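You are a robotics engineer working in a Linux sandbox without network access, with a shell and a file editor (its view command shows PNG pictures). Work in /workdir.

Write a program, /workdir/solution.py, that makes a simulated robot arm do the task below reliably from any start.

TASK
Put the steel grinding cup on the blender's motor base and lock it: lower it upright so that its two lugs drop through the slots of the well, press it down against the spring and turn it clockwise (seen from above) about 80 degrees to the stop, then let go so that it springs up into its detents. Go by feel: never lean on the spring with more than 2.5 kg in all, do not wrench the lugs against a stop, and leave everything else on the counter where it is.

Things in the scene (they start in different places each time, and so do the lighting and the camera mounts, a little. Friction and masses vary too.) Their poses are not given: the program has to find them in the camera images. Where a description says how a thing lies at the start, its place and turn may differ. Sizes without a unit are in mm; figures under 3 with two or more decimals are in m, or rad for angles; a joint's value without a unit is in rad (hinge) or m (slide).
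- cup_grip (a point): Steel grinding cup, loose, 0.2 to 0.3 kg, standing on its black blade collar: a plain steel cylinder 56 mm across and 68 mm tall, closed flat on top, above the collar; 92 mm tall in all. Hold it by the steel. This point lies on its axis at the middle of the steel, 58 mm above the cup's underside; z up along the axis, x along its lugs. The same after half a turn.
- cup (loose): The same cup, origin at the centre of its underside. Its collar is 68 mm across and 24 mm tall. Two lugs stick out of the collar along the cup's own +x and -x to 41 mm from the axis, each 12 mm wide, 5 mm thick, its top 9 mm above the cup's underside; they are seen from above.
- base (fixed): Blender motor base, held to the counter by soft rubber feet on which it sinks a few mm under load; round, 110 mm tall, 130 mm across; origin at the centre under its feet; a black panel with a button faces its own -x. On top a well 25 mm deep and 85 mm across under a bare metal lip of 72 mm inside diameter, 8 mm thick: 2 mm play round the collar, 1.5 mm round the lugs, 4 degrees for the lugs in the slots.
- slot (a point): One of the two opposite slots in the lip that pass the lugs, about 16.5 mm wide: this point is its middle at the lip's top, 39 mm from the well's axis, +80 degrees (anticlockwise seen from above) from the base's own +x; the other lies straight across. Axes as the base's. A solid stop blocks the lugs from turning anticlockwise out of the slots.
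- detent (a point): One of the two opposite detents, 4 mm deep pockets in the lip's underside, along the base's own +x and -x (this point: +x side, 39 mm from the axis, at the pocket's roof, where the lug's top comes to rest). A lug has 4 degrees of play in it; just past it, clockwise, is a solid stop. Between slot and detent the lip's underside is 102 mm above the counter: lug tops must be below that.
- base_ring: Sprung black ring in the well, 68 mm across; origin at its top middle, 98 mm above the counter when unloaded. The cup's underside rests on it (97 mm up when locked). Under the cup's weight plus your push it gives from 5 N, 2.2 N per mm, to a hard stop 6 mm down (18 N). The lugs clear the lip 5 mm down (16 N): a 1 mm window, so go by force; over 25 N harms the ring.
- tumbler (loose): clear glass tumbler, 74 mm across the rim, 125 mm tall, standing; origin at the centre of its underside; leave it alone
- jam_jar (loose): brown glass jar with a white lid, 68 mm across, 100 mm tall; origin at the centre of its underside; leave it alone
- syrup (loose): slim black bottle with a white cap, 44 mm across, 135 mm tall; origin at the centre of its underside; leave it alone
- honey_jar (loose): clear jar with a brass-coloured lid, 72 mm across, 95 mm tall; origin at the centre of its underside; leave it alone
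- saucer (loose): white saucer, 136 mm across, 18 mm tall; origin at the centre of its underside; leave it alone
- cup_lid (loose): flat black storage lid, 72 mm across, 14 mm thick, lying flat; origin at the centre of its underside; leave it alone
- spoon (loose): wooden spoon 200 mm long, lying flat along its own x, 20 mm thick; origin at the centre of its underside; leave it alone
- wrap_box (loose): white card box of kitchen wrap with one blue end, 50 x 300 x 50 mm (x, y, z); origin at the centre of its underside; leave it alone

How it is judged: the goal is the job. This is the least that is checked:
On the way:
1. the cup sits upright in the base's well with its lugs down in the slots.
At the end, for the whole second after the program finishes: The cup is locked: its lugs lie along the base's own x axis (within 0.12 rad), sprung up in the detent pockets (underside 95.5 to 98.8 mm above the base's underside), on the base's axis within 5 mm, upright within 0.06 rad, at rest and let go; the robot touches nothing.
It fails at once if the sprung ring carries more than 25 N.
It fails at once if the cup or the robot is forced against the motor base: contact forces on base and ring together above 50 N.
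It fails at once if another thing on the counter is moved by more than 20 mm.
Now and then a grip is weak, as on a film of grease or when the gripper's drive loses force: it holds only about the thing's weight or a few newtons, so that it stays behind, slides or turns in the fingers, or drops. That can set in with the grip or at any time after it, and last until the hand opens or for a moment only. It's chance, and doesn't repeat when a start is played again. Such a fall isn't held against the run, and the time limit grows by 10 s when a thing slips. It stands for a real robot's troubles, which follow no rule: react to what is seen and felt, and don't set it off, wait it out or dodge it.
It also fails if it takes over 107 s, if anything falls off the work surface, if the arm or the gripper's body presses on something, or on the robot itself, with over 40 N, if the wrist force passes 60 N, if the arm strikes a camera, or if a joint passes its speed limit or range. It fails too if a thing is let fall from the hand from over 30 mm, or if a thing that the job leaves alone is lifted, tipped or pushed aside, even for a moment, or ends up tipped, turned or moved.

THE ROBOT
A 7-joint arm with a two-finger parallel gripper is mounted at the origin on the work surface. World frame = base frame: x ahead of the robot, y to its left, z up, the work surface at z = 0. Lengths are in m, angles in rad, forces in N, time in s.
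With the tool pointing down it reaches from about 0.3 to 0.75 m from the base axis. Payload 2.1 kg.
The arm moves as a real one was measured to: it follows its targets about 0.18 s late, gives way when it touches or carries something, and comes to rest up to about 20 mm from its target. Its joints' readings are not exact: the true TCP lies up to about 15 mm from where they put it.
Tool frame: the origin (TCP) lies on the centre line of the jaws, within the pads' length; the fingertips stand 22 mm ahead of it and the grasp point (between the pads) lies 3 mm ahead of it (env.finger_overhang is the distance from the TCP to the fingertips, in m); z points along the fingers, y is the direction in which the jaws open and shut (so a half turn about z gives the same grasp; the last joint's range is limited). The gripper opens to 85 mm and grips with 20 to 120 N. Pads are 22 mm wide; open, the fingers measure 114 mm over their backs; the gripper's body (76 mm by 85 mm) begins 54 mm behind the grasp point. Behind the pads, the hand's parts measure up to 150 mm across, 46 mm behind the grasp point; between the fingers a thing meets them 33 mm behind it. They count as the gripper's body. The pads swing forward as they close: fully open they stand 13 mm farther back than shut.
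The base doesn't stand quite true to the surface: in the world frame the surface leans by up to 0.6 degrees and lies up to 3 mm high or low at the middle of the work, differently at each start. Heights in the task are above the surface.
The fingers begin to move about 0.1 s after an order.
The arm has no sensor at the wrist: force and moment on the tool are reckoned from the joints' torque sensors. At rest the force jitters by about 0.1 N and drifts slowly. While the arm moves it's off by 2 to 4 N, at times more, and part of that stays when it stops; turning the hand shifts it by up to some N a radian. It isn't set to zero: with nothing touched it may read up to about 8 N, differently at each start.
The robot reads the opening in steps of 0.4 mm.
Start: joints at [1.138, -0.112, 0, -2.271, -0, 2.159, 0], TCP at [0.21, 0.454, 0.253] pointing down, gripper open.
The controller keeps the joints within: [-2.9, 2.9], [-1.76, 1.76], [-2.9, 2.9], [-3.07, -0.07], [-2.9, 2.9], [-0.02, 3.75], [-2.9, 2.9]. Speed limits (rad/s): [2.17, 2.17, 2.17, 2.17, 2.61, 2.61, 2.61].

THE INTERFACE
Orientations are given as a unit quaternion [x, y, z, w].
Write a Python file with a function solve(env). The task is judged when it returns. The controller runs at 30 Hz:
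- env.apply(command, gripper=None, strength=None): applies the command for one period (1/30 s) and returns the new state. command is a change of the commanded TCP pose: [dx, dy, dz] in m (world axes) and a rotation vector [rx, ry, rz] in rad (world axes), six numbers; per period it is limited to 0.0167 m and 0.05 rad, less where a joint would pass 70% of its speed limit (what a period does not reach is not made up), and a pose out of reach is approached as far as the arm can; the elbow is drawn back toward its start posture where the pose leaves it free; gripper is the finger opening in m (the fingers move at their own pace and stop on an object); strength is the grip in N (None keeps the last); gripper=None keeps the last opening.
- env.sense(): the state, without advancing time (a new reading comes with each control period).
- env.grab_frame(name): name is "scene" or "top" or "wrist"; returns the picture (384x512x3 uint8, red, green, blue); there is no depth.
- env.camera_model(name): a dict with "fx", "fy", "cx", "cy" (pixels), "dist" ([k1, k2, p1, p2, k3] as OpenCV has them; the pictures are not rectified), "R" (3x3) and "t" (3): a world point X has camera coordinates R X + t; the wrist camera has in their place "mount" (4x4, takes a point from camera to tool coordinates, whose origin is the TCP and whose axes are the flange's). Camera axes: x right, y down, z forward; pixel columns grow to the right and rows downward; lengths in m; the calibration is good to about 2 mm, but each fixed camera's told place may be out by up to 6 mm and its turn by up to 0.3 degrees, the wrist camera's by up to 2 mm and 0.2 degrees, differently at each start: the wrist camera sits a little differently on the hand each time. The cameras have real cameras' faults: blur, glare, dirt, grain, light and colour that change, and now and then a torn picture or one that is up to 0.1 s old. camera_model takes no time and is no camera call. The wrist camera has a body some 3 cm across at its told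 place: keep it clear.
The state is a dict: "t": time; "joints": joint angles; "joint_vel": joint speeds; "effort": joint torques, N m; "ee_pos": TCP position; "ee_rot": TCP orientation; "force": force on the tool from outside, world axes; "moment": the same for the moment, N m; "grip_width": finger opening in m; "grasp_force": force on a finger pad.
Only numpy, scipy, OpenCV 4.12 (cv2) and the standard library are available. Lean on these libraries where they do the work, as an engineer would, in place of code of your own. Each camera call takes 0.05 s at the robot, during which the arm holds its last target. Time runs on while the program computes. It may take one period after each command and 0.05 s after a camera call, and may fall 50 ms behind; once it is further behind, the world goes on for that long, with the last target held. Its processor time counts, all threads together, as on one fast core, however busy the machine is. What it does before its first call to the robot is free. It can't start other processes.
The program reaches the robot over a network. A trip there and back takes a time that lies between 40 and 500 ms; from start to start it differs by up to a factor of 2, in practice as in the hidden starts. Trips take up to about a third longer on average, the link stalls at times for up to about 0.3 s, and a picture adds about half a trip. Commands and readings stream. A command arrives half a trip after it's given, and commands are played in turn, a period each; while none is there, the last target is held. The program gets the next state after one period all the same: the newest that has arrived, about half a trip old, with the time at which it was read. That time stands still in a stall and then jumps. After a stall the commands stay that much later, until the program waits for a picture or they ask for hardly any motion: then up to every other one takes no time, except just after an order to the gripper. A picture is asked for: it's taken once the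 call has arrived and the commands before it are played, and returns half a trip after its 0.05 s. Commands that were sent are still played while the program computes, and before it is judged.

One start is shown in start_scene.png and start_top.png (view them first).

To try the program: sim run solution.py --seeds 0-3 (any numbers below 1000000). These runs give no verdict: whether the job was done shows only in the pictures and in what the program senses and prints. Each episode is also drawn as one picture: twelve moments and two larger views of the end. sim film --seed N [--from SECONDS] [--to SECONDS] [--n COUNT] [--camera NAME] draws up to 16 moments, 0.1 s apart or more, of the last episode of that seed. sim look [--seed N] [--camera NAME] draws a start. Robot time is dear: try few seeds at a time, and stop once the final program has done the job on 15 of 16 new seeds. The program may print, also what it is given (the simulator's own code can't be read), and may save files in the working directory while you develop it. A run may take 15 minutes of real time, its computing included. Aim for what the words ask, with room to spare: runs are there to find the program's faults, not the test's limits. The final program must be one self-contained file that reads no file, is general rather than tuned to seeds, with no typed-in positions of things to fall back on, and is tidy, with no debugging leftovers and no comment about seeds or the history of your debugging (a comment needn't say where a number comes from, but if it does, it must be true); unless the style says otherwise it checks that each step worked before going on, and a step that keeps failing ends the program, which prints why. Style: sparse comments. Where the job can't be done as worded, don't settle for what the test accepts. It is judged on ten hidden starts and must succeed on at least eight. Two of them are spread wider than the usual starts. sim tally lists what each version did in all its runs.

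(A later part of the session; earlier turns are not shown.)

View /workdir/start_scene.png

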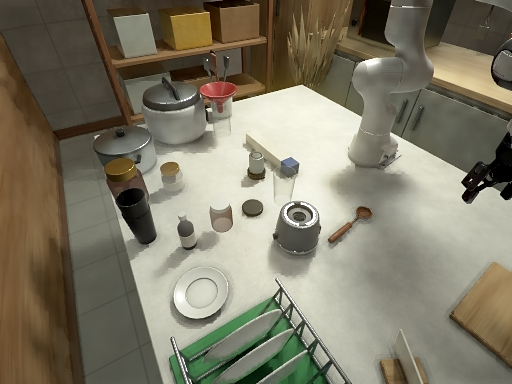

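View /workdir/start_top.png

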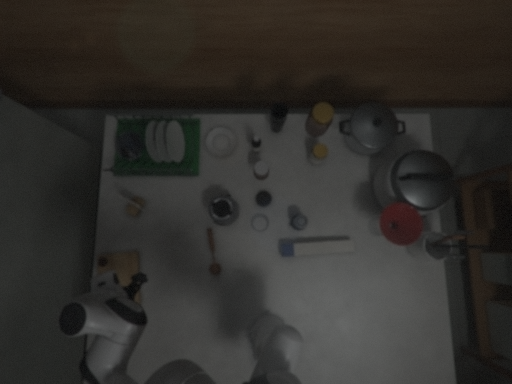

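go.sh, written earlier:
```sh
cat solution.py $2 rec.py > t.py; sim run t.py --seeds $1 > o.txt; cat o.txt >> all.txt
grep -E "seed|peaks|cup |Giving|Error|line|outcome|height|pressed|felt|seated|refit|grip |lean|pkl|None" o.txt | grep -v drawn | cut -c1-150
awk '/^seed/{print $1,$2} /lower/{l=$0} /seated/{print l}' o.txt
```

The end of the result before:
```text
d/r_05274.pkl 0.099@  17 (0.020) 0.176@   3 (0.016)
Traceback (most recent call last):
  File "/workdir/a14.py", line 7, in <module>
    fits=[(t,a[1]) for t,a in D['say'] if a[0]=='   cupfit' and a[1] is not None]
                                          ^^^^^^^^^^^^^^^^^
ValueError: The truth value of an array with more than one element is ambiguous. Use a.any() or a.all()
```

```bash
cd /workdir && cat -n solution.py
```

```bash
cd /workdir && cat a14.py go.sh rec.py ed.py; ls d | wc -l; sim tally | tail -40
```

```text
     1	"""Put the grinding cup on the blender's motor base and lock it.
     2	
     3	The wrist camera finds the well and the cup, and measures how the cup sits in the fingers.
     4	The cup is stood in the well and gripped afresh, so that it lies flat on the sprung ring,
     5	then pressed and turned by feel.
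     6	"""
     7	import cv2
     8	import numpy as np
     9	from scipy import ndimage
    10	from scipy.optimize import least_squares
    11	from scipy.spatial.transform import Rotation
    12	
    13	DEG = np.pi / 180
    14	DT = 1 / 30
    15	UP = np.array([0.0, 0.0, 1.0])
    16	
    17	CUP_HEIGHT, CUP_WEIGHT = 0.092, 2.5
    18	BAND_RADIUS, BAND_HALF = 0.0182, 0.0021  # the dark ring on the cup's top
    19	LUG_REACH, LUG_HALF, LUG_TOP = 0.039, 0.0053, 0.009  # the lug's top face, inside its bevel
    20	LIP_HEIGHT, LIP_RADIUS, SLOT_HALF = 0.110, 0.036, 12 * DEG
    21	SEAT_DEPTH = 0.012  # from the lip's top down to the sprung ring
    22	DETENT_DEPTH = 0.001  # a locked cup stands this much lower than one resting in the slots
    23	STOP_ANGLE, SLOT_PLAY = 83 * DEG, 3 * DEG
    24	
    25	# Height of the top face, and its brightness against the radius in mm.
    26	BASE_LOOK = (LIP_HEIGHT, [0, 34, 38, 45, 49, 53], [0, 0, 1, 1, 0.5, 0.5])
    27	CUP_LOOK = (CUP_HEIGHT, [0, 15, 18.5, 22, 26], [1, 1, 0, 1, 1])
    28	CLEAR_LUG, FAINT_LUG = 0.065, 0.04
    29	
    30	GRIP_DEPTH = 0.019  # from the cup's top down to the TCP; deeper, the palm would hide the dark ring
    31	GRIP_FORCE = 80
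    32	WIDE, NARROW = 0.080, 0.066  # narrow keeps the knuckles clear of things next to the cup
    33	CARRY_CLEARANCE = 0.05  # from the lip's top up to the cup's underside
    34	TOUCH_FORCE, PRESS_FORCE = 4.0, 19.3
    35	TORQUE_LIMIT, STOP_RISE = 0.6, 0.22
    36	BACK_OFF, WIND_UP = 3 * DEG, 5 * DEG  # from the stop into the detents; spring and friction of the wrist
    37	TRACK_GAIN = 1.3
    38	
    39	
    40	class Abort(Exception):
    41	    """A step keeps failing."""
    42	
    43	
    44	def radial(angle):
    45	    return np.stack([np.cos(angle), np.sin(angle), np.zeros_like(angle)], -1)
    46	
    47	
    48	def heading(vector):
    49	    return np.arctan2(vector[1], vector[0])
    50	
    51	
    52	def wrap(angle, period=2 * np.pi):
    53	    return (angle + period / 2) % period - period / 2
    54	
    55	
    56	def about_z(angle):
    57	    return Rotation.from_euler("z", angle)
    58	
    59	
    60	def pointing_down(yaw):
    61	    return Rotation.from_euler("xz", [np.pi, yaw])
    62	
    63	
    64	def yaw_and_tilt(rot):
    65	    yaw = heading(rot.apply([1, 0, 0]))
    66	    return yaw, (rot * pointing_down(yaw).inv()).as_rotvec()
    67	
    68	
    69	# ---------------------------------------------------------------- vision
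    70	
    71	class View:
    72	    """A grey picture, and the 4x4 pose of its camera in a frame with z up."""
    73	
    74	    def __init__(self, grey, model, pose):
    75	        self.grey, self.model, self.pose = grey, model, pose
    76	        self.eye = pose[:3, 3]
    77	
    78	    def sample(self, points):
    79	        m = self.model
    80	        local = (points - self.eye) @ self.pose[:3, :3]
    81	        x, y = local[..., 0] / local[..., 2], local[..., 1] / local[..., 2]
    82	        k1, k2, p1, p2, k3 = m["dist"]
    83	        r2 = np.minimum(x * x + y * y, 1.5)
    84	        gain = 1 + r2 * (k1 + r2 * (k2 + r2 * k3))
    85	        u = m["fx"] * (x * gain + 2 * p1 * x * y + p2 * (r2 + 2 * x * x)) + m["cx"]
    86	        v = m["fy"] * (y * gain + p1 * (r2 + 2 * y * y) + 2 * p2 * x * y) + m["cy"]
    87	        return ndimage.map_coordinates(self.grey, [v, u], order=1, mode="nearest")
    88	
    89	    def match(self, look, xs, ys, z):
    90	        """Correlation with a round pattern at height z, on a 2 mm grid."""
    91	        _, radii, levels = look
    92	        x, y = np.meshgrid(xs, ys)
    93	        flat = self.sample(np.stack([x, y, np.full_like(x, z)], -1))
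    94	        if look is CUP_LOOK:
    95	            # Steel mirrors its surroundings: keep only narrow dark marks, strong or faint alike.
    96	            marks = cv2.morphologyEx(np.log(flat + 15), cv2.MORPH_BLACKHAT, np.ones((5, 5)))
    97	            flat = -40 * np.tanh(marks / 0.25)
    98	        span = 2.0 * np.arange(-(radii[-1] // 2), radii[-1] // 2 + 1)
    99	        radius = np.hypot(*np.meshgrid(span, span))
   100	        disc = (radius <= radii[-1]) / np.sum(radius <= radii[-1])
   101	        pattern = np.interp(radius, radii, levels)
   102	        pattern -= np.sum(pattern * disc)
   103	        pattern /= np.sqrt(np.sum(pattern ** 2 * disc))
   104	        spread = cv2.filter2D(flat ** 2, -1, disc) - cv2.filter2D(flat, -1, disc) ** 2
   105	        return cv2.filter2D(flat, -1, pattern * disc) / np.sqrt(np.maximum(spread, 0) + 9)
   106	
   107	    def spot(self, look, near, reach):
   108	        """The best match of a pattern within reach of a point, at that point's height."""
   109	        pad = look[1][-1] // 2
   110	        cells = pad + round(reach / 0.002)
   111	        span = 0.002 * np.arange(-cells, cells + 1)
   112	        score = self.match(look, near[0] + span, near[1] + span, near[2])[pad:-pad, pad:-pad]
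   113	        j, i = np.unravel_index(score.argmax(), score.shape)
   114	        return near + [span[pad + i], span[pad + j], 0]
   115	
   116	    def rise(self, points, normals, offsets):
   117	        """Relative rise in light per mm, at offsets 0.1 mm apart along each point's normal."""
   118	        wide = offsets[0] + 1e-4 * np.arange(-15, len(offsets) + 15)
   119	        light = (self.sample(points[:, None] + normals[:, None] * wide[:, None]) / 255) ** 2.2
   120	        slope = 10 * ndimage.gaussian_filter1d(light, 5, axis=1, order=1)[:, 15:-15]
   121	        return slope / (light.mean(1, keepdims=True) + 0.002)
   122	
   123	    def band(self, points, normals, offsets):
   124	        """Like rise, for the middle of the dark ring on the cup's top."""
   125	        outer = self.rise(points + BAND_HALF * normals, normals, offsets)
   126	        inner = self.rise(points - BAND_HALF * normals, normals, offsets)
   127	        return np.sqrt(np.maximum(outer, 0) * np.maximum(-inner, 0))
   128	
   129	
   130	def candidates(views, look, count):
   131	    """Places on the counter where the views agree on a pattern, best first."""
   132	    xs, ys = np.arange(0.24, 0.82, 0.002), np.arange(-0.56, 0.56, 0.002)
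   133	    total = sum(cv2.dilate(np.maximum(v.match(look, xs, ys, look[0]), 0) ** 2, np.ones((13, 13)))
   134	                for v in views)
   135	    total = cv2.GaussianBlur(total, (0, 0), 4)
   136	    distance = np.hypot(*np.meshgrid(xs, ys))
   137	    total[(distance < 0.28) | (distance > 0.79)] = 0
   138	    places = []
   139	    for _ in range(count):
   140	        j, i = np.unravel_index(total.argmax(), total.shape)
   141	        places.append(np.array([xs[i], ys[j], look[0]]))
   142	        cv2.circle(total, (int(i), int(j)), 25, 0, -1)
   143	    return places
   144	
   145	
   146	def fit_circle(view, edge, centre, radius, angles, passes):
   147	    """Fit a circle of known radius; returns its centre, its axis and the share of it that fits.
   148	
   149	    Each pass has a search reach and a count of free numbers out of x, y, z and two tilts.
   150	    """
   151	    pose = np.r_[centre, 0, 0]
   152	    for reach, free in passes:
   153	        out = Rotation.from_rotvec([*pose[3:], 0]).apply(radial(angles))
   154	        offsets = np.arange(-reach, reach, 1e-4)
   155	        strength = edge(pose[:3] + radius * out, out, offsets)
   156	        seen = strength.max(1) > 0.08
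   157	        rays = pose[:3] + (radius + offsets[strength.argmax(1), None]) * out - view.eye
   158	
   159	        def misfit(p):
   160	            p = np.r_[p, pose[free:]]
   161	            axis = np.array([p[4], -p[3], 1])
   162	            hits = view.eye + rays * ((p[:3] - view.eye) @ axis / (rays @ axis))[:, None]
   163	            return 1e3 * (np.linalg.norm(hits - p[:3], axis=1) - radius) * seen
   164	
   165	        fit = least_squares(misfit, pose[:free], loss="cauchy", f_scale=reach * 120, max_nfev=20,
   166	                            x_scale=[1e-3, 1e-3, 1e-3, 0.02, 0.02][:free])
   167	        pose[:free] = fit.x
   168	        if np.linalg.norm(pose[:3] - centre) > 0.04 or np.abs(pose[3:]).max() > 30 * DEG:
   169	            return centre, UP, 0.0
   170	    axis = Rotation.from_rotvec([*pose[3:], 0]).apply(UP)
   171	    return pose[:3], axis, np.mean(seen & (np.abs(fit.fun) < 0.5))
   172	
   173	
   174	def fit_cup(view, near, reach, heights=(0, 0.012, -0.012)):
   175	    """The middle of the cup's top and its axis, or None."""
   176	    best, best_share = None, 0.6
   177	    for dz in heights:
   178	        start = view.spot(CUP_LOOK, near + dz * UP, reach + abs(dz))
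   179	        top, axis, share = fit_circle(view, view.band, start, BAND_RADIUS, np.arange(0, 360, 3) * DEG,
   180	                                      [(0.005, 3), (0.003, 3), (0.002, 5), (0.0015, 5)])
   181	        if share > best_share and abs(top[2] - start[2]) < 0.03 and axis[2] > np.cos(20 * DEG):
   182	            best, best_share = (top, axis), share
   183	        if best_share > 0.85:
   184	            break
   185	    print("   cupfit", best and (best[0]*1e3, best[1][:2]/DEG), best_share)  #D
   186	    return best
   187	
   188	
   189	def fit_well(view, near, reach):
   190	    """The middle of the lip's top and the direction of the slots, or None."""
   191	    centre, _, share = fit_circle(view, view.rise, view.spot(BASE_LOOK, near, reach), LIP_RADIUS,
   192	                                  np.arange(0, 360, 3) * DEG, [(0.005, 3), (0.003, 3), (0.002, 3)])
   193	    step = 0.5 * DEG
   194	    angles = np.arange(720) * step
   195	    lip = view.sample(centre + radial(angles)[:, None] * np.linspace(0.038, 0.043, 6)[:, None])
   196	    slope = ndimage.gaussian_filter1d(np.log(lip + 8).mean(1), 3, order=1, mode="wrap")
   197	    half = round(SLOT_HALF / step)
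   198	    gap = np.maximum(np.roll(slope, -half), 0) * np.maximum(-np.roll(slope, half), 0)
   199	    both = (gap[:360] * gap[360:]) ** 0.25
   200	    print("   wellfit", centre*1e3, angles[both.argmax()]/DEG, share, both.max())  #D
   201	    if share < 0.45 or both.max() < 0.04 or abs(centre[2] - near[2]) > 0.03:
   202	        return None
   203	    return centre, angles[both.argmax()]
   204	
   205	
   206	def refit_well(view, centre, facing):
   207	    """Correct the well's place from the part of the lip that a held cup leaves in sight."""
   208	    arc = facing + np.r_[-60:-15:2, 16:61:2] * DEG
   209	    found, _, share = fit_circle(view, view.rise, centre, LIP_RADIUS, arc, [(0.005, 2), (0.003, 2), (0.002, 2)])
   210	    print("   refit", (found-centre)*1e3, share)  #D
   211	    return found if share > 0.7 and np.linalg.norm(found - centre) < 0.006 else centre
   212	
   213	
   214	def match_lug(view, foot, yaw):
   215	    """Look for a lug pointing along yaw from the cup's underside; returns its clarity and tip."""
   216	    cell = 0.00025
   217	    along, across = radial(yaw), radial(yaw + np.pi / 2)
   218	    span = cell * np.arange(-68, 69)
   219	    origin = foot + LUG_REACH * along + LUG_TOP * UP
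   220	    patch = np.log(view.sample(origin + span[:, None, None] * along + span[:, None] * across) + 25)
   221	    half = round(LUG_HALF / cell)
   222	    area = ndimage.uniform_filter(patch, (10, 12))
   223	    around = np.min([np.roll(area, s, (0, 1)) for s in ((-12, 0), (8, half + 14), (8, -half - 14))], 0)
   224	    inside = np.roll(ndimage.uniform_filter(patch, (12, 2 * half - 12)), 12, 0)
   225	    end = ndimage.gaussian_filter(patch, (2.5, 8), order=(1, 0))
   226	    side = ndimage.gaussian_filter(patch, (5, 2.5), order=(0, 1))
   227	    cues = [around - inside, end, np.roll(side, (12, -half), (0, 1)), -np.roll(side, (12, half), (0, 1))]
   228	    within = (np.abs(span)[:, None] < 0.003) & (np.abs(span) < 0.005)
   229	    score = np.maximum(cues, 0).prod(0) ** 0.25 * within
   230	    i, j = np.unravel_index(score.argmax(), score.shape)
   231	    return score.max(), origin + span[i] * along + span[j] * across
   232	
   233	
   234	def find_lug(view, foot, spread, slot=None):
   235	    """The clarity and tip of the best lug within spread degrees of the camera's side of the cup.
   236	
   237	    A slot looks much like a lug: if its direction is given, it is passed over.
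   238	    """
   239	    yaws = heading(view.eye - foot) + np.arange(-spread, spread + 1, 10) * DEG
   240	    if slot is not None:
   241	        yaws = yaws[np.abs(wrap(yaws - slot, np.pi)) > 20 * DEG]
   242	    _, tip = max((match_lug(view, foot, yaw) for yaw in yaws), key=lambda found: found[0])
   243	    clarity, tip = match_lug(view, foot, heading(tip - foot))
   244	    print("   lug", np.linalg.norm((tip-foot)[:2])*1e3, heading(foot-tip)/DEG, clarity)  #D
   245	    return clarity, tip
   246	
   247	
   248	# ---------------------------------------------------------------- robot
   249	
   250	class Robot:
   251	    def __init__(self, env):
   252	        self.env = env
   253	        self.models = {name: env.camera_model(name) for name in ("scene", "top", "wrist")}
   254	        self.state = env.sense()
   255	        self.history = [self.state]
   256	        self.lean = Rotation.identity()
   257	        self.aim_pos, self.aim_rot = self.pos, self.rot
   258	
   259	    def correction(self, pos):
   260	        """From the orientation the joints report to the true one; it swings round with the arm."""
   261	        swing = about_z(heading(pos))
   262	        return swing * self.lean * swing.inv()
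   263	
   264	    def attitude(self, state):
   265	        return self.correction(state["ee_pos"]) * Rotation.from_quat(state["ee_rot"])
   266	
   267	    def level_on(self, axis):
   268	        """Learn the correction from the axis of something that stands upright."""
   269	        self.lean = Rotation.align_vectors([UP], [about_z(-heading(self.pos)).apply(axis)])[0] * self.lean
   270	        print("   lean", self.lean.as_rotvec()/DEG)  #D
   271	
   272	    @property
   273	    def pos(self):
   274	        return np.array(self.state["ee_pos"])
   275	
   276	    @property
   277	    def rot(self):
   278	        return self.attitude(self.state)
   279	
   280	    @property
   281	    def yaw(self):
   282	        return heading(self.rot.apply([1, 0, 0]))
   283	
   284	    @property
   285	    def holding(self):
   286	        return 0.048 < self.state["grip_width"] < 0.062
   287	
   288	    @property
   289	    def firm(self):
   290	        return self.holding and max(s["grasp_force"] for s in self.history[-3:]) > 0.3 * GRIP_FORCE
   291	
   292	    def push(self, count=3):
   293	        """Upward force on the tool, with the reading's offset still in it."""
< truncated lines 294-507 >
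...op, self.slot
   508	                return top, heading(top) + wrap(yaw - heading(top), np.pi)
   509	        raise Abort("no upright cup was found")
   510	
   511	    def places_after_slip(self, last):
   512	        """Where the cup may be now, the likeliest first."""
   513	        robot = self.robot
   514	        robot.open(NARROW)
   515	        if self.on_base(robot.pos):
   516	            yield self.well + (CUP_HEIGHT - SEAT_DEPTH / 2) * UP
   517	        else:
   518	            yield np.r_[robot.pos[:2], last[2]]
   519	        yield from candidates(self.survey(), CUP_LOOK, 2)
   520	
   521	    def pick(self, top, yaw):
   522	        """Grip the cup, lift it a little and measure how it is held."""
   523	        robot = self.robot
   524	        robot.step(gripper=WIDE)
   525	        robot.move(top + 0.03 * UP, pointing_down(yaw))
   526	        found = robot.look(fit_cup, top, 0.015)
   527	        if found is None:
   528	            return False
   529	        if not self.on_base(top):
   530	            robot.level_on(found[1])
   531	            self.place_well()
   532	        top, _ = fit_cup(robot.view(robot.shot), found[0], 0.01) or found
   533	        if not robot.approach(-0.004 * UP, top, pointing_down(yaw), patience=0):
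   534	            return False
   535	        robot.step(gripper=NARROW)
   536	        if not (robot.approach(-GRIP_DEPTH * UP, top, pointing_down(yaw)) and robot.close()):
   537	            return False
   538	        low = robot.aim_pos[2]
   539	        if robot.rise_to(low + 0.045, stop=lambda: not robot.firm) and self.measure_hold() and robot.firm:
   540	            return True
   541	        offset = robot.push()
   542	        while robot.holding and robot.aim_pos[2] > low and robot.push() - offset < TOUCH_FORCE + 2:
   543	            robot.step(-0.03 * DT * UP)
   544	        robot.wait(0.3)
   545	        return False
   546	
   547	    def see_held(self):
   548	        """The held cup's top and axis in the world, or None if it is gone."""
   549	        robot = self.robot
   550	        if not robot.holding:
   551	            return None
   552	        return robot.look(lambda view: fit_cup(view, robot.pos + GRIP_DEPTH * UP, 0.008, (0, -0.012, -0.024)))
   553	
   554	    def note_hold(self, top, axis):
   555	        to_tool = self.robot.rot.inv()
   556	        top = to_tool.apply(top - self.robot.pos)
   557	        axis = to_tool.apply(axis) * [1, 0, 1]  # the pads leave it free to tilt one way only
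   558	        if self.top is not None and np.linalg.norm(top - self.top) < 0.001:
   559	            top, axis = (top + self.top) / 2, (axis + self.held.apply(UP)) / 2
   560	        self.top, self.foot = top, top - CUP_HEIGHT * axis
   561	        self.held = Rotation.align_vectors([axis, radial(self.lugs)], [UP, [1, 0, 0]], [np.inf, 1])[0]
   562	        print("   hold", self.top*1e3, self.foot*1e3, axis[:2]/DEG, self.lugs/DEG)  #D
   563	
   564	    def measure_hold(self):
   565	        """Note how the lifted cup sits in the fingers; False if it stayed behind or shows no lug."""
   566	        robot = self.robot
   567	        found = self.see_held()
   568	        if found is None or found[0][2] - robot.pos[2] < GRIP_DEPTH - 0.007:
   569	            return False
   570	        top, axis = found
   571	        # Over the base the lug does not stand out, and is taken to lie as the hand was set to it.
   572	        self.lugs = 0.0
   573	        if not self.on_base(top):
   574	            clarity, tip = find_lug(robot.view(robot.shot), top - CUP_HEIGHT * axis, 10)
   575	            if clarity < FAINT_LUG:
   576	                self.lug_missed = True
   577	                return False
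   578	            self.lugs = np.arcsin(robot.rot.inv().apply(top - tip)[1] / LUG_REACH)
   579	        self.top = None
   580	        self.note_hold(top, axis)
   581	        return True
   582	
   583	    def carry(self):
   584	        """Bring the cup to 20 mm above the well; False if it is lost on the way.
   585	
   586	        The last stretch runs down and a little inward, and leads the hand by the joints' friction,
   587	        so that every joint already slides the way it will when the cup is lowered.
   588	        """
   589	        robot = self.robot
   590	        outward, sideways = radial(heading(self.well)), radial(heading(self.well) + np.pi / 2)
   591	        rot = Rotation.from_rotvec(-1.3 * DEG * sideways) * about_z(self.slot) * self.held.inv()
   592	        hover = self.well - rot.apply(self.foot) + 0.0035 * outward + 0.026 * UP
   593	        above = hover + 0.007 * outward + (CARRY_CLEARANCE - 0.026) * UP
   594	
   595	        def lost():
   596	            return not robot.holding
   597	
   598	        return (robot.rise_to(above[2], stop=lost) and robot.move(above, rot, lost)
   599	                and robot.move(hover, rot, lost))
   600	
   601	    def seat(self):
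   602	        """Lower the cup through the slots on to the ring; False if that needs a new grip."""
   603	        robot = self.robot
   604	        for _ in range(2):
   605	            found = self.see_held() if self.carry() else None
   606	            if found is None:
   607	                return False
   608	            self.note_hold(*found)
   609	            self.well = refit_well(robot.view(robot.shot), self.well, self.slot + np.pi)
   610	            self.lower(about_z(self.slot) * self.held.inv())
   611	            found = self.see_held()
   612	            if found is None:
   613	                return False
   614	            print("   seated", (found[0]-self.well)*1e3)  #D
   615	            if self.is_seated(found[0]):
   616	                return True
   617	            slid = np.linalg.norm(robot.pos + robot.rot.apply(self.top) - found[0]) > 0.004
   618	            print("The cup rests on the lip.")
   619	            if slid or not robot.firm:
   620	                break
   621	        return False
   622	
   623	    def lower(self, rot):
   624	        """Sink to a light touch; if that is on the lip, slide and rock about until the cup drops."""
   625	        robot = self.robot
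   626	        sideways = radial(heading(self.well) + np.pi / 2)
   627	        offset, height, searched = robot.push(), np.inf, 0.0
   628	        error, answered = np.zeros(3), np.zeros(3)
   629	        for tick in range(round(16 / DT)):
   630	            if height > 0.004:
   631	                offset = robot.push(10)
   632	            force = robot.push() - offset
   633	            inside = height < -0.65 * SEAT_DEPTH
   634	            if (inside and force > TOUCH_FORCE - 2) or height < -2 * SEAT_DEPTH:
   635	                break
   636	            if searched > 8 or not robot.holding:
   637	                break
   638	            if not inside and (searched or force > TOUCH_FORCE - 1.5):
   639	                searched += DT
   640	            climb = np.clip(0.003 * (force - TOUCH_FORCE), -0.011, 0.011)
   641	            size = np.interp(searched, [0.2, 1, 7], [0, 0.45, 1]) * (not inside)
   642	            target = self.well + 0.0035 * size * radial(2.2 * searched)
   643	            rock = about_z(5 * DEG * size * np.sin(1.4 * searched))
   644	            # A quick sideways jiggle of the target keeps the first joint from sticking.
   645	            jiggle = 0.0025 * np.diff(np.sin(np.array([tick, tick + 1]) * np.pi / 3)) * sideways
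   646	            proportional, answered = 0.4 * (error - answered) * [1, 1, 0], error
   647	            error = robot.track(self.foot, target, rock * rot, climb, 0.6 * DEG, jiggle + proportional)
   648	            height = -error[2]
   649	            if tick % 10 == 0: print("   lower", -error*1e3, (robot.rot*rot.inv()).as_rotvec()/DEG, round(force,1), round(searched,1))  #D
   650	
   651	    def lock(self):
   652	        robot = self.robot
   653	        top, axis = self.release()
   654	        # The ring's outline gives the tilt across the line of sight best, and the pads impose only that.
   655	        across = robot.rot.apply([0, 1, 0])
   656	        robot.level_on(UP + across * np.clip(axis @ across, -DEG, DEG))
   657	        top, _ = fit_cup(robot.view(robot.shot), top, 0.01) or (top, axis)
   658	        rest, force = top[2], PRESS_FORCE
   659	        # The least and the most that the cup can have turned from the middle of the slots.
   660	        turned = np.array([-SLOT_PLAY, SLOT_PLAY])
   661	        for _ in range(5):
   662	            if abs(wrap(robot.yaw - self.slot)) > 15 * DEG:
   663	                robot.move(robot.aim_pos, pointing_down(self.slot))
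   664	                robot.settle()
   665	            robot.approach(-GRIP_DEPTH * UP, top, pointing_down(robot.yaw))
   666	            zero, level = robot.push(10) - CUP_WEIGHT, robot.pos[2] + rest - top[2]
   667	            outcome = "slipped"
   668	            under_lip = rest - top[2] > 0.003
   669	            if robot.close() and self.press(zero, PRESS_FORCE - 1.5 if under_lip else force, level):
   670	                outcome, turned = self.turn(zero, turned)
   671	            print("   outcome", outcome, turned/DEG)  #D
   672	            caught = self.ease_off(zero, level, outcome)
   673	            top, _ = self.release()
   674	            print("   height", (top[2]-rest)*1e3, caught, _[:2]/DEG)  #D
   675	            if caught and abs(rest - DETENT_DEPTH - top[2]) < 0.0022:
   676	                robot.rise_to(robot.pos[2] + 0.08)
   677	                robot.settle()
   678	                print("The cup is locked.")
   679	                return
   680	            print(f"The cup is not locked yet ({outcome}): gripping it again.")
   681	            if outcome == "blocked" and not under_lip:
   682	                force = min(force + 1, PRESS_FORCE + 2)
   683	        robot.rise_to(robot.pos[2] + 0.08)
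   684	        raise Abort("the cup could not be locked")
   685	
   686	    def release(self):
   687	        """Open the fingers and see how the cup stands in the well."""
   688	        robot = self.robot
   689	        top = self.well + (CUP_HEIGHT - SEAT_DEPTH) * UP
   690	        robot.open(WIDE)
   691	        robot.rise_to(top[2] - GRIP_DEPTH + 0.016)
   692	        found = robot.look(fit_cup, top, 0.01)
   693	        if found is None:
   694	            raise Abort("the cup is not seen in the well")
   695	        return found
   696	
   697	    def press(self, zero, force, level):
   698	        """Press the ring down to its stop; False if the cup slides in the fingers."""
   699	        robot = self.robot
   700	        place, rot = robot.pos, pointing_down(robot.yaw)
   701	        for _ in range(round(9 / DT)):
   702	            short = force - (robot.push() - zero)
   703	            if _ % 15 == 0: print("   press", (robot.pos-place)*1e3, round(robot.push()-zero,1), (robot.rot*rot.inv()).as_rotvec()/DEG)  #D
   704	            if level - robot.pos[2] > 0.013 or not robot.firm:
   705	                break
   706	            if short < 0:
   707	                robot.wait(0.2)
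   708	                print("   pressed", (level-robot.pos[2])*1e3, robot.push()-zero)  #D
   709	                return True
   710	            robot.track(np.zeros(3), place, rot, -min(0.0018 + 0.0016 * short, 0.016))
   711	        return False
   712	
   713	    def turn(self, zero, before):
   714	        """Turn clockwise until something resists; returns why it ended and the new bounds on the turn."""
   715	        robot = self.robot
   716	        axis = robot.correction(robot.pos).inv().apply(-UP)
   717	        start, height, free = robot.yaw, robot.pos[2], robot.twist(6)
   718	        angles, ordered, relief, slow = [0.0], 0.0, 0.0, 0.0
   719	        while True:
   720	            angles.append(wrap(start - robot.yaw))
   721	            least, most = before + angles[-1]
   722	            if len(angles) % 12 == 0: print("   turn", round(angles[-1]/DEG,1), round((robot.pos[2]-height)*1e3,2), round(robot.push()-zero,1), round(robot.twist()-free,2))  #D
   723	            # The moment's offset wanders as the hand turns, so a stop is told by a quick rise.
   724	            sliding = len(angles) > 19 and angles[-19] > 0.5 * DEG
   725	            rise = robot.twist() - (robot.twist(6, 16) if sliding else free)
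   726	            if rise > (STOP_RISE if sliding and slow > 0.6 else TORQUE_LIMIT):
   727	                print("   felt", angles[-1]/DEG, rise, robot.push()-zero)  #D
   728	                outcome = "stop" if most > STOP_ANGLE - 8 * DEG else "blocked"
   729	                return outcome, np.array([least - 2 * BACK_OFF, most])
   730	            if least > STOP_ANGLE + 8 * DEG or ordered > 120 * DEG:
   731	                return "slipped", np.array([before[0], most])
   732	            if height - robot.pos[2] > 0.003 or not robot.firm:
   733	                return "slipped", before + [angles[-25:][0], ordered]
   734	            careful = least < SLOT_PLAY or before[1] + ordered > STOP_ANGLE - 5 * DEG
   735	            slow = slow + DT if careful else 0.0
   736	            step = DT * (3.5 if careful else 22) * DEG
   737	            # Once the lip holds the lugs down, take the strain off the arm so that it cannot sink further.
   738	            lift = 0.008 * DT * ((least > SLOT_PLAY and relief < 0.007) or robot.push() - zero > 22.5)
   739	            ordered, relief = ordered + step, relief + lift
   740	            robot.step(lift * UP, step * axis)
   741	
   742	    def ease_off(self, zero, level, outcome):
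   743	        """Take the twist and the push off; at the stop, go on to feel that the lugs hold the cup down."""
   744	        robot = self.robot
   745	        place, yaw = robot.pos, robot.yaw
   746	        if outcome == "slipped":
   747	            robot.wait(0.4)
   748	            yaw = robot.yaw
   749	        else:
   750	            yaw += BACK_OFF
   751	            axis = robot.correction(place).inv().apply(UP)
   752	            for _ in range(15):
   753	                robot.step(turn=axis * (BACK_OFF + WIND_UP) / 15)
   754	            robot.wait(0.3)
   755	        goal = -2.0 if outcome == "stop" else CUP_WEIGHT + 2
   756	        for _ in range(round(7 / DT)):
   757	            excess = robot.push() - zero - goal
   758	            if _ % 10 == 0: print("   ease", (robot.pos[2]-level)*1e3, round(robot.push()-zero,1), wrap(robot.yaw-yaw)/DEG, round(robot.twist(),2))  #D
   759	            if excess < 0:
   760	                return outcome == "stop"
   761	            if robot.pos[2] > level + 0.005:
   762	                break
   763	            robot.track(np.zeros(3), place, pointing_down(yaw), min(0.006 + 0.002 * excess, 0.028))
   764	        return False
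   765	
   766	
   767	def solve(env):
   768	    try:
   769	        Job(env).run()
   770	    except Abort as reason:
   771	        print(f"Giving up: {reason}.")
```

```text
__name__='x'
exec(open('a9.py').read())
import glob,builtins
P=builtins.print;print=lambda *a:None
for f in sorted(glob.glob('d/r_*.pkl')):
    D=pickle.load(open(f,'rb'));m=D['cams']['wrist'];o=[]
    fits=[(t,a[1]) for t,a in D['say'] if a[0]=='   cupfit' and a[1] is not None]
    for t,a in D['say']:
        if a[0]!='   lug': continue
        im,s,_=[x for x in D['shots'] if x[1]['t']>=t-.01][0];v=mk(im,m,s);near=[p for tt,p in fits if tt<=t][-1][0]/1e3
        r=fit_cup(v,near,.02)
        if r is None: continue
        ft=r[0]-.092*r[1];Y=heading(v.eye-ft)+np.arange(-40,41,10)*DEG;R=[match_lug(v,ft,y) for y in Y];c,tip=max(R,key=lambda x:x[0]);h=heading(tip-ft)
        o.append('%.3f@%4.0f (%.3f)'%(c,wrap(h-heading(v.eye-ft))/DEG,max(x[0] for x,y in zip(R,Y) if abs(wrap(y-h))>22*DEG)))
    P(f,*o[:4])
cat solution.py $2 rec.py > t.py; sim run t.py --seeds $1 > o.txt; cat o.txt >> all.txt
grep -E "seed|peaks|cup |Giving|Error|line|outcome|height|pressed|felt|seated|refit|hold|approach|grip |lean|pkl|None" o.txt | grep -v drawn | cut -c1-150
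awk '/^seed.*ran/{print $1,$2;n=0} /lower/{gsub(/[][]/," ");if($5<1.5&&$5>-2.5&&n++<3)print}' o.txt

import pickle as _pk, time as _tm, traceback as _tb, builtins as _bi
class _Rec:
    def __init__(s,env):
        s.e=env; s.finger_overhang=env.finger_overhang; s.D={'log':[],'shots':[],'say':[],'cams':{n:env.camera_model(n) for n in('scene','top','wrist')}}
    def apply(s,c,gripper=None,strength=None):
        st=s.e.apply(c,gripper=gripper,strength=strength); s.D['log'].append((np.array(c),gripper,st)); return st
    def sense(s): return s.e.sense()
    def camera_model(s,n): return s.e.camera_model(n)
    def grab_frame(s,n):
        im=s.e.grab_frame(n); s.D['shots'].append((im,s.e.sense(),n)); return im
_solve=solve
def solve(env):
    np.set_printoptions(precision=4,suppress=True,linewidth=200)
    r=_Rec(env)
    def say(*a):
        t=r.D['log'][-1][2]['t'] if r.D['log'] else 0
        r.D['say'].append((t,a)); _bi.print('%.1f'%t,*a)
    globals()['print']=say
    try: _solve(r)
    except Exception: _bi.print(_tb.format_exc())
    n='d/r_%05d.pkl'%(int(abs(r.D['cams']['scene']['t'][0])*1e7)%100000); _bi.print(n); _pk.dump(r.D,open(n,'wb'))
s=open('solution.py').read()
def rep(a,b):
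    global s
    assert s.count(a)==1,(s.count(a),a)
    s=s.replace(a,b)
def between(a,b,new):
    global s
    i=s.index(a);j=s.index(b,i);s=s[:i]+new+s[j:]
def save(): open('solution.py','w').write(s)
21
version 1, probe1.py: 1 runs, on seeds 0; peak wrist force 1 N, highest fall 0 mm, largest shift of a thing to be left alone 0 mm
version 2, probe2.py: 4 runs, on seeds 1-4; peak wrist force 3 N, highest fall 0 mm, largest shift of a thing to be left alone 0 mm
version 3, t.py: 1 runs, on seeds 1; peak wrist force 4 N, highest fall 0 mm, largest shift of a thing to be left alone 0 mm
version 4, t.py: 1 runs, on seeds 2; peak wrist force 1 N, highest fall 0 mm, largest shift of a thing to be left alone 0 mm
version 5, t.py: 1 runs, on seeds 3; peak wrist force 18 N, highest fall 0 mm, largest shift of a thing to be left alone 0 mm
version 6, t.py: 1 runs, on seeds 3; peak wrist force 8 N, highest fall 0 mm, largest shift of a thing to be left alone 0 mm
version 7, t.py: 1 runs, on seeds 3; peak wrist force 10 N, highest fall 0 mm, largest shift of a thing to be left alone 0 mm
version 8, t.py: 1 runs, on seeds 3; peak wrist force 20 N, highest fall 0 mm, largest shift of a thing to be left alone 0 mm
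version 9, t.py: 2 runs, on seeds 0,2; peak wrist force 18 N, highest fall 0 mm, largest shift of a thing to be left alone 0 mm
version 10, t.py: 4 runs, on seeds 107,116,118,120; peak wrist force 23 N, highest fall 0 mm, largest shift of a thing to be left alone 0 mm
version 11, t.py: 6 runs, on seeds 200-205; peak wrist force 21 N, highest fall 1 mm, largest shift of a thing to be left alone 0 mm
version 12, t.py: 4 runs, on seeds 200,203,205-206; peak wrist force 19 N, highest fall 0 mm, largest shift of a thing to be left alone 0 mm
The program as it stands hasn't run.
```

```bash
cd /workdir && sed -n 292,510p solution.py
```

```bash
cd /workdir && sed -i "s/for t,a in D\['say'\] if a\[0\]==/for t,a in D['say'] if isinstance(a[0],str) and a[0]==/; s/if a\[0\]!='   lug'/if not isinstance(a[0],str) or a[0]!='   lug'/" a14.py && timeout 900 python3 a14.py
```

```text
    def push(self, count=3):
        """Upward force on the tool, with the reading's offset still in it."""
        return np.mean([s["force"][2] for s in self.history[-count:]])

    def twist(self, count=3, ago=0):
        """Moment against a clockwise turn, with the reading's offset still in it."""
        return np.mean([s["moment"][2] for s in self.history[-count - ago:len(self.history) - ago]])

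    def step(self, shift=(0, 0, 0), turn=(0, 0, 0), **grip):
        self.aim_pos = self.aim_pos + shift
        self.aim_rot = Rotation.from_rotvec(turn) * self.aim_rot
        self.state = self.env.apply(np.r_[shift, turn], **grip)
        self.history.append(self.state)

    def wait(self, seconds, **grip):
        for _ in range(round(seconds / DT)):
            self.step(**grip)

    def settle(self):
        """Wait until the hand has caught up with its target and stands still."""
        self.wait(0.3)
        for _ in range(20):
            then = self.history[-4]
            if self.state["t"] > then["t"] and np.linalg.norm(self.pos - then["ee_pos"]) < 0.0005:
                return
            self.step()

    def move(self, pos, rot=None, stop=lambda: False):
        """Move smoothly to a pose, or to a place with the hand pointing down; False if cut short."""
        start = self.aim_pos
        first, first_tilt = yaw_and_tilt(self.correction(start) * self.aim_rot)
        last, last_tilt = (first, np.zeros(3)) if rot is None else yaw_and_tilt(rot)
        # The last joint cannot turn through the back, so yaws count from the arm's own direction.
        wrist = wrap(last - heading(pos)) - wrap(first - heading(start))
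        spin = wrist + heading(pos) - heading(start)
        length = np.linalg.norm(pos - start)
        seconds = max(0.3, length / 0.3, 2.5 * np.sqrt(length), abs(spin) / 0.85, abs(wrist) / 0.95)
        for u in np.linspace(0, 1, int(np.ceil(seconds / DT)) + 1)[1:]:
            u = u * u * (3 - 2 * u)
            place = start + u * (pos - start)
            tilt = Rotation.from_rotvec(first_tilt + u * (last_tilt - first_tilt))
            aim = self.correction(place).inv() * tilt * pointing_down(first + u * spin)
            self.step(place - self.aim_pos, (aim * self.aim_rot.inv()).as_rotvec())
            if stop():
                return False
        return True

    def rise_to(self, z, **options):
        return z <= self.aim_pos[2] or self.move(np.r_[self.aim_pos[:2], z], **options)

    def track(self, point, target, rot, climb=0.0, slack=0.0, extra=(0, 0, 0)):
        """Steer a point of the tool over a target for one period; returns what is left to go.

        Joint friction leaves the hand well short of its target, so the errors are integrated.
        A tilt of less than slack is let be.
        """
        arm = self.rot.apply(point)
        error = target - self.pos - arm
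        askew = (rot * self.rot.inv()).as_rotvec()
        turn = TRACK_GAIN * DT * (askew - np.clip(askew, -slack, slack) * [1, 1, 0])
        shift = TRACK_GAIN * DT * error - np.cross(turn, arm)
        self.step(np.r_[shift[:2], climb * DT] + extra, turn)
        return error

    def approach(self, point, target, rot, patience=1.8):
        """Bring a point of the tool down to a target; False if the hand meets something."""
        offset = self.push()
        depth = self.aim_pos[2] + rot.apply(point)[2] - target[2]
        count = int(abs(depth) / 0.045 / DT) + 1
        for tick in range(count + round(patience / DT)):
            error = self.track(point, target, rot, -depth / count / DT * (tick < count))
            if self.push() - offset > 12:
                return False
            askew = np.linalg.norm((rot * self.rot.inv()).as_rotvec()[:2])
            if tick > count + 12 and np.linalg.norm(error[:2]) < 0.0015 and askew < 0.4 * DEG:
                break
        print("   approach", (target - self.pos - self.rot.apply(point))*1e3, (rot * self.rot.inv()).as_rotvec()/DEG)  #D
        return True

    def close(self):
        """True if the fingers have shut firmly on the cup."""
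        self.wait(0.6, gripper=0.0, strength=GRIP_FORCE)
        for _ in range(30):
            if self.state["grasp_force"] > 0.7 * GRIP_FORCE:
                break
            self.step()
        self.wait(0.1)
        print("   grip", self.state["grip_width"], self.state["grasp_force"])  #D
        return self.firm

    def open(self, width):
        for _ in range(60):
            self.step(gripper=width)
            if self.state["grip_width"] > width - 0.004:
                return
        raise Abort("the gripper does not open")

    def snap(self, name="wrist"):
        grey = cv2.cvtColor(self.env.grab_frame(name), cv2.COLOR_RGB2GRAY).astype(float)
        self.state = self.env.sense()
        return grey, self.state

    def fixed_view(self, name):
        model, pose = self.models[name], np.eye(4)
        pose[:3, :3] = np.transpose(model["R"])
        pose[:3, 3] = -pose[:3, :3] @ model["t"]
        return View(self.snap(name)[0], model, pose)

    def view(self, shot=None):
        """A wrist picture, new or kept, placed in the world."""
        grey, state = shot or self.snap()
        pose = np.eye(4)
        pose[:3, :3], pose[:3, 3] = self.attitude(state).as_matrix(), state["ee_pos"]
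        return View(grey, self.models["wrist"], pose @ self.models["wrist"]["mount"])

    def look(self, fit, *args):
        """Run a fit on a wrist picture, and on a second one if the first is no good."""
        self.settle()
        for _ in range(2):
            self.shot = self.snap()
            found = fit(self.view(self.shot), *args)
            if found is not None:
                return found
        return None


# ---------------------------------------------------------------- the job

class Job:
    def __init__(self, env):
        self.robot = Robot(env)
        self.well = self.slot = self.well_shot = None
        self.lug_missed = False
        # How the cup is held, in the tool frame: its top, its underside, its lugs' angle, its orientation.
        self.top = self.foot = self.lugs = self.held = None

    def run(self):
        views = self.survey()
        self.find_base(views)
        places = candidates(views, CUP_LOOK, 3)
        for _ in range(5):
            top, yaw = self.find_cup(places)
            if self.is_seated(top):
                break
            if self.pick(top, yaw) and self.seat():
                break
            print("The cup slipped or did not go in: looking for it again.")
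            places = self.places_after_slip(top)
        else:
            raise Abort("the cup could not be brought into the well")
        self.lock()

    def survey(self):
        robot = self.robot
        robot.rise_to(0.25)
        views = [robot.fixed_view("scene"), robot.fixed_view("top")]
        for y in sorted((0.18, -0.16), key=lambda y: abs(y - robot.pos[1])):
            robot.move(np.array([0.52, y, 0.35]), pointing_down(0))
            robot.wait(0.2)
            views.append(robot.view())
        return views

    def find_base(self, views):
        robot = self.robot
        for place in candidates(views, BASE_LOOK, 3):
            robot.move(place + 0.15 * UP, pointing_down(0))
            found = robot.look(fit_well, place, 0.04)
            if found is None:
                continue
            well, slot = found
            # Of the two slots, take the one that keeps the last joint's turn nearest its middle.
            middle = heading(well) + STOP_ANGLE / 2
            self.slot = middle + wrap(slot - middle, np.pi)
            robot.move(well + 0.075 * UP, pointing_down(self.slot))
            if robot.look(fit_well, well, 0.015) is not None:
                self.well, self.well_shot = well, robot.shot
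                self.place_well()
                return
        raise Abort("the motor base was not found")

    def place_well(self):
        """Place the well from its close picture, with the latest correction of the hand's lean."""
        found = fit_well(self.robot.view(self.well_shot), self.well, 0.015)
        if found is not None:
            self.well, self.slot = found[0], self.slot + wrap(found[1] - self.slot, np.pi)

    def on_base(self, top):
        return np.linalg.norm((top - self.well)[:2]) < 0.05

    def is_seated(self, top):
        offset = top - self.well - CUP_HEIGHT * UP
        return np.linalg.norm(offset[:2]) < 0.008 and offset[2] < -0.65 * SEAT_DEPTH

    def find_cup(self, places):
        """Returns the cup's top, and the hand's yaw that puts a lug before the camera."""
        robot = self.robot
        for top in places:
            lugs = []
            for side in (0, 60, -60):
                robot.rise_to(self.well[2] + 0.1)
                robot.move(top + 0.12 * UP, pointing_down(side * DEG))
                found = robot.look(fit_cup, top, 0.04)
                if found is None:
                    break
                top, axis = found
                if self.is_seated(top):
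                    return top, self.slot
                foot, slot = top - CUP_HEIGHT * axis, self.slot if self.on_base(top) else None
                clarity, tip = find_lug(robot.view(robot.shot), foot, 40, slot)
                lugs.append((clarity, heading(foot - tip)))
                if clarity > CLEAR_LUG and not self.lug_missed:
                    break
            if lugs:
                clarity, yaw = max(lugs)
                if clarity < CLEAR_LUG and self.on_base(top):
                    return top, self.slot
                return top, heading(top) + wrap(yaw - heading(top), np.pi)
        raise Abort("no upright cup was found")
```

```text
d/r_05274.pkl 0.099@  17 (0.020) 0.176@   3 (0.016)
d/r_14979.pkl
d/r_22758.pkl 0.096@ -16 (0.016) 0.166@   1 (0.021)
d/r_25569.pkl 0.130@ -43 (0.021) 0.191@   1 (0.021)
d/r_25798.pkl 0.017@  22 (0.015) 0.071@  45 (0.023) 0.064@   0 (0.016)
d/r_39498.pkl 0.108@ -22 (0.021) 0.173@   3 (0.021)
d/r_46210.pkl 0.083@ -15 (0.019) 0.149@   3 (0.018)
d/r_52161.pkl 0.086@  16 (0.025) 0.124@   3 (0.021)
d/r_53233.pkl 0.126@ -36 (0.023) 0.191@   1 (0.017)
d/r_56334.pkl 0.057@  46 (0.013) 0.211@   9 (0.016)
d/r_74556.pkl 0.020@ -45 (0.019) 0.116@  11 (0.016) 0.182@   7 (0.016)
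d/r_78232.pkl 0.022@ -45 (0.021) 0.131@  32 (0.019) 0.199@   6 (0.010)
d/r_83049.pkl 0.024@  12 (0.024) 0.038@  47 (0.030) 0.192@  10 (0.021)
d/r_88703.pkl 0.112@  23 (0.014) 0.100@   5 (0.020)
```

```bash
cd /workdir && bash go.sh 206,207 ; grep -E "lug" o.txt
```

```text
seed 206: ran (51.33 s, 0.37 s of it while the program computed)
  peaks (forces smoothed over 0.04 s; joint_speed as a share of its limit): {'wrist_N': 17.93, 'joint_speed': 0.55}
    15.7    lean [1.7228 1.6011 0.    ]
    16.8    approach [ -0.3753  -1.1532 -15.0211] [-1.0806 -1.2848  0.3887]
    17.6    approach [0.6084 0.6448 1.1554] [-0.1002 -0.1454 -0.5562]
    18.3    grip 0.054740000000000004 84.46770787239075
    19.3    hold [  1.7819   0.3115 -20.1894] [ 1.836   0.3115 71.7984] [-0.0337  0.    ] 1.5519149474360305
    23.1    hold [  1.938    0.3122 -20.107 ] [ 2.1596  0.3122 71.8844] [-0.138  0.   ] 1.5519149474360305
    23.1    refit [0.1565 0.385  0.    ] 0.8478260869565217
    27.6    seated [ 0.4145 -0.2192 78.3766]
    29.4    lean [1.7279 1.5224 0.0013]
    31.3    approach [-0.3326  0.5349  0.3067] [-0.0672 -0.3926 -0.1323]
    32.0    grip 0.054740000000000004 83.49494218826294
    35.8    pressed 9.097748205891376 19.641930436022058
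    44.3    felt 81.6867250148677 0.2461990925242714 18.705021762783183
    44.3    outcome stop [72.6867 84.6867]
    48.5    height -1.155495250467653 True [-0.6434 -0.9344]
    49.9 The cup is locked.
    d/r_73467.pkl
seed 207: ran (50.73 s, 0.36 s of it while the program computed)
  peaks (forces smoothed over 0.04 s; joint_speed as a share of its limit): {'wrist_N': 16.66, 'joint_speed': 0.54}
    14.0    lean [1.0493 0.8343 0.    ]
    15.1    approach [ -0.7262   0.3914 -16.4676] [-0.4661 -0.741  -0.2022]
    16.0    approach [ 0.0129  0.1731 -0.5233] [ 0.0408 -0.1362  0.0379]
    16.7    grip 0.054349 84.78220582008362
    17.7    hold [ -1.2439   1.4669 -17.7659] [-2.2643  1.4669 74.2282] [0.6355 0.    ] -0.0012788688186217484
    23.0    hold [ -1.1888   1.3442 -17.8209] [-2.4837  1.3442 74.1693] [ 0.8064 -0.    ] -0.0012788688186217484
    23.0    refit [-0.0769  0.2175  0.    ] 1.0
    27.5    seated [ 0.6724  0.8719 79.0584]
    29.2    lean [ 0.994   0.9946 -0.0019]
    31.1    approach [-0.6542 -0.4711  0.0186] [-0.3153 -0.2292  0.2661]
    31.7    grip 0.054740000000000004 83.44756007194519
    35.1    pressed 8.143895550815655 19.60852816841615
    44.2    felt 83.36503466987266 0.22202602777191438 18.236685028004633
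    44.2    outcome stop [74.365 86.365]
    47.9    height -0.9780425266210091 True [0.1745 0.1043]
    49.3 The cup is locked.
    d/r_44704.pkl
seed 206:
    25.7    lower  -0.0756 -0.174   1.3899   -0.1834  0.1843  0.1307  -0.5 0.0
    26.1    lower  -0.0279 -0.1195 -2.3411   -0.1766  0.1835  0.1051  -0.1 0.0
seed 207:
    26.0    lower  -0.0618 -0.1871 -1.9863   -0.5522  0.4148  0.039   -0.6 0.0
    12.0    lug 36.24999999999998 35.068440271904606 0.020103441841386023
    14.1    lug 39.249999999999986 69.76906716736232 0.11615539911540633
    19.3    lug 39.25079617026895 70.42192386371559 0.18290227030240175
    12.3    lug 39.25079617026894 -45.4146281776505 0.10512540249373953
    17.7    lug 39.7507861557479 -45.359137992188906 0.19129613203401968
```

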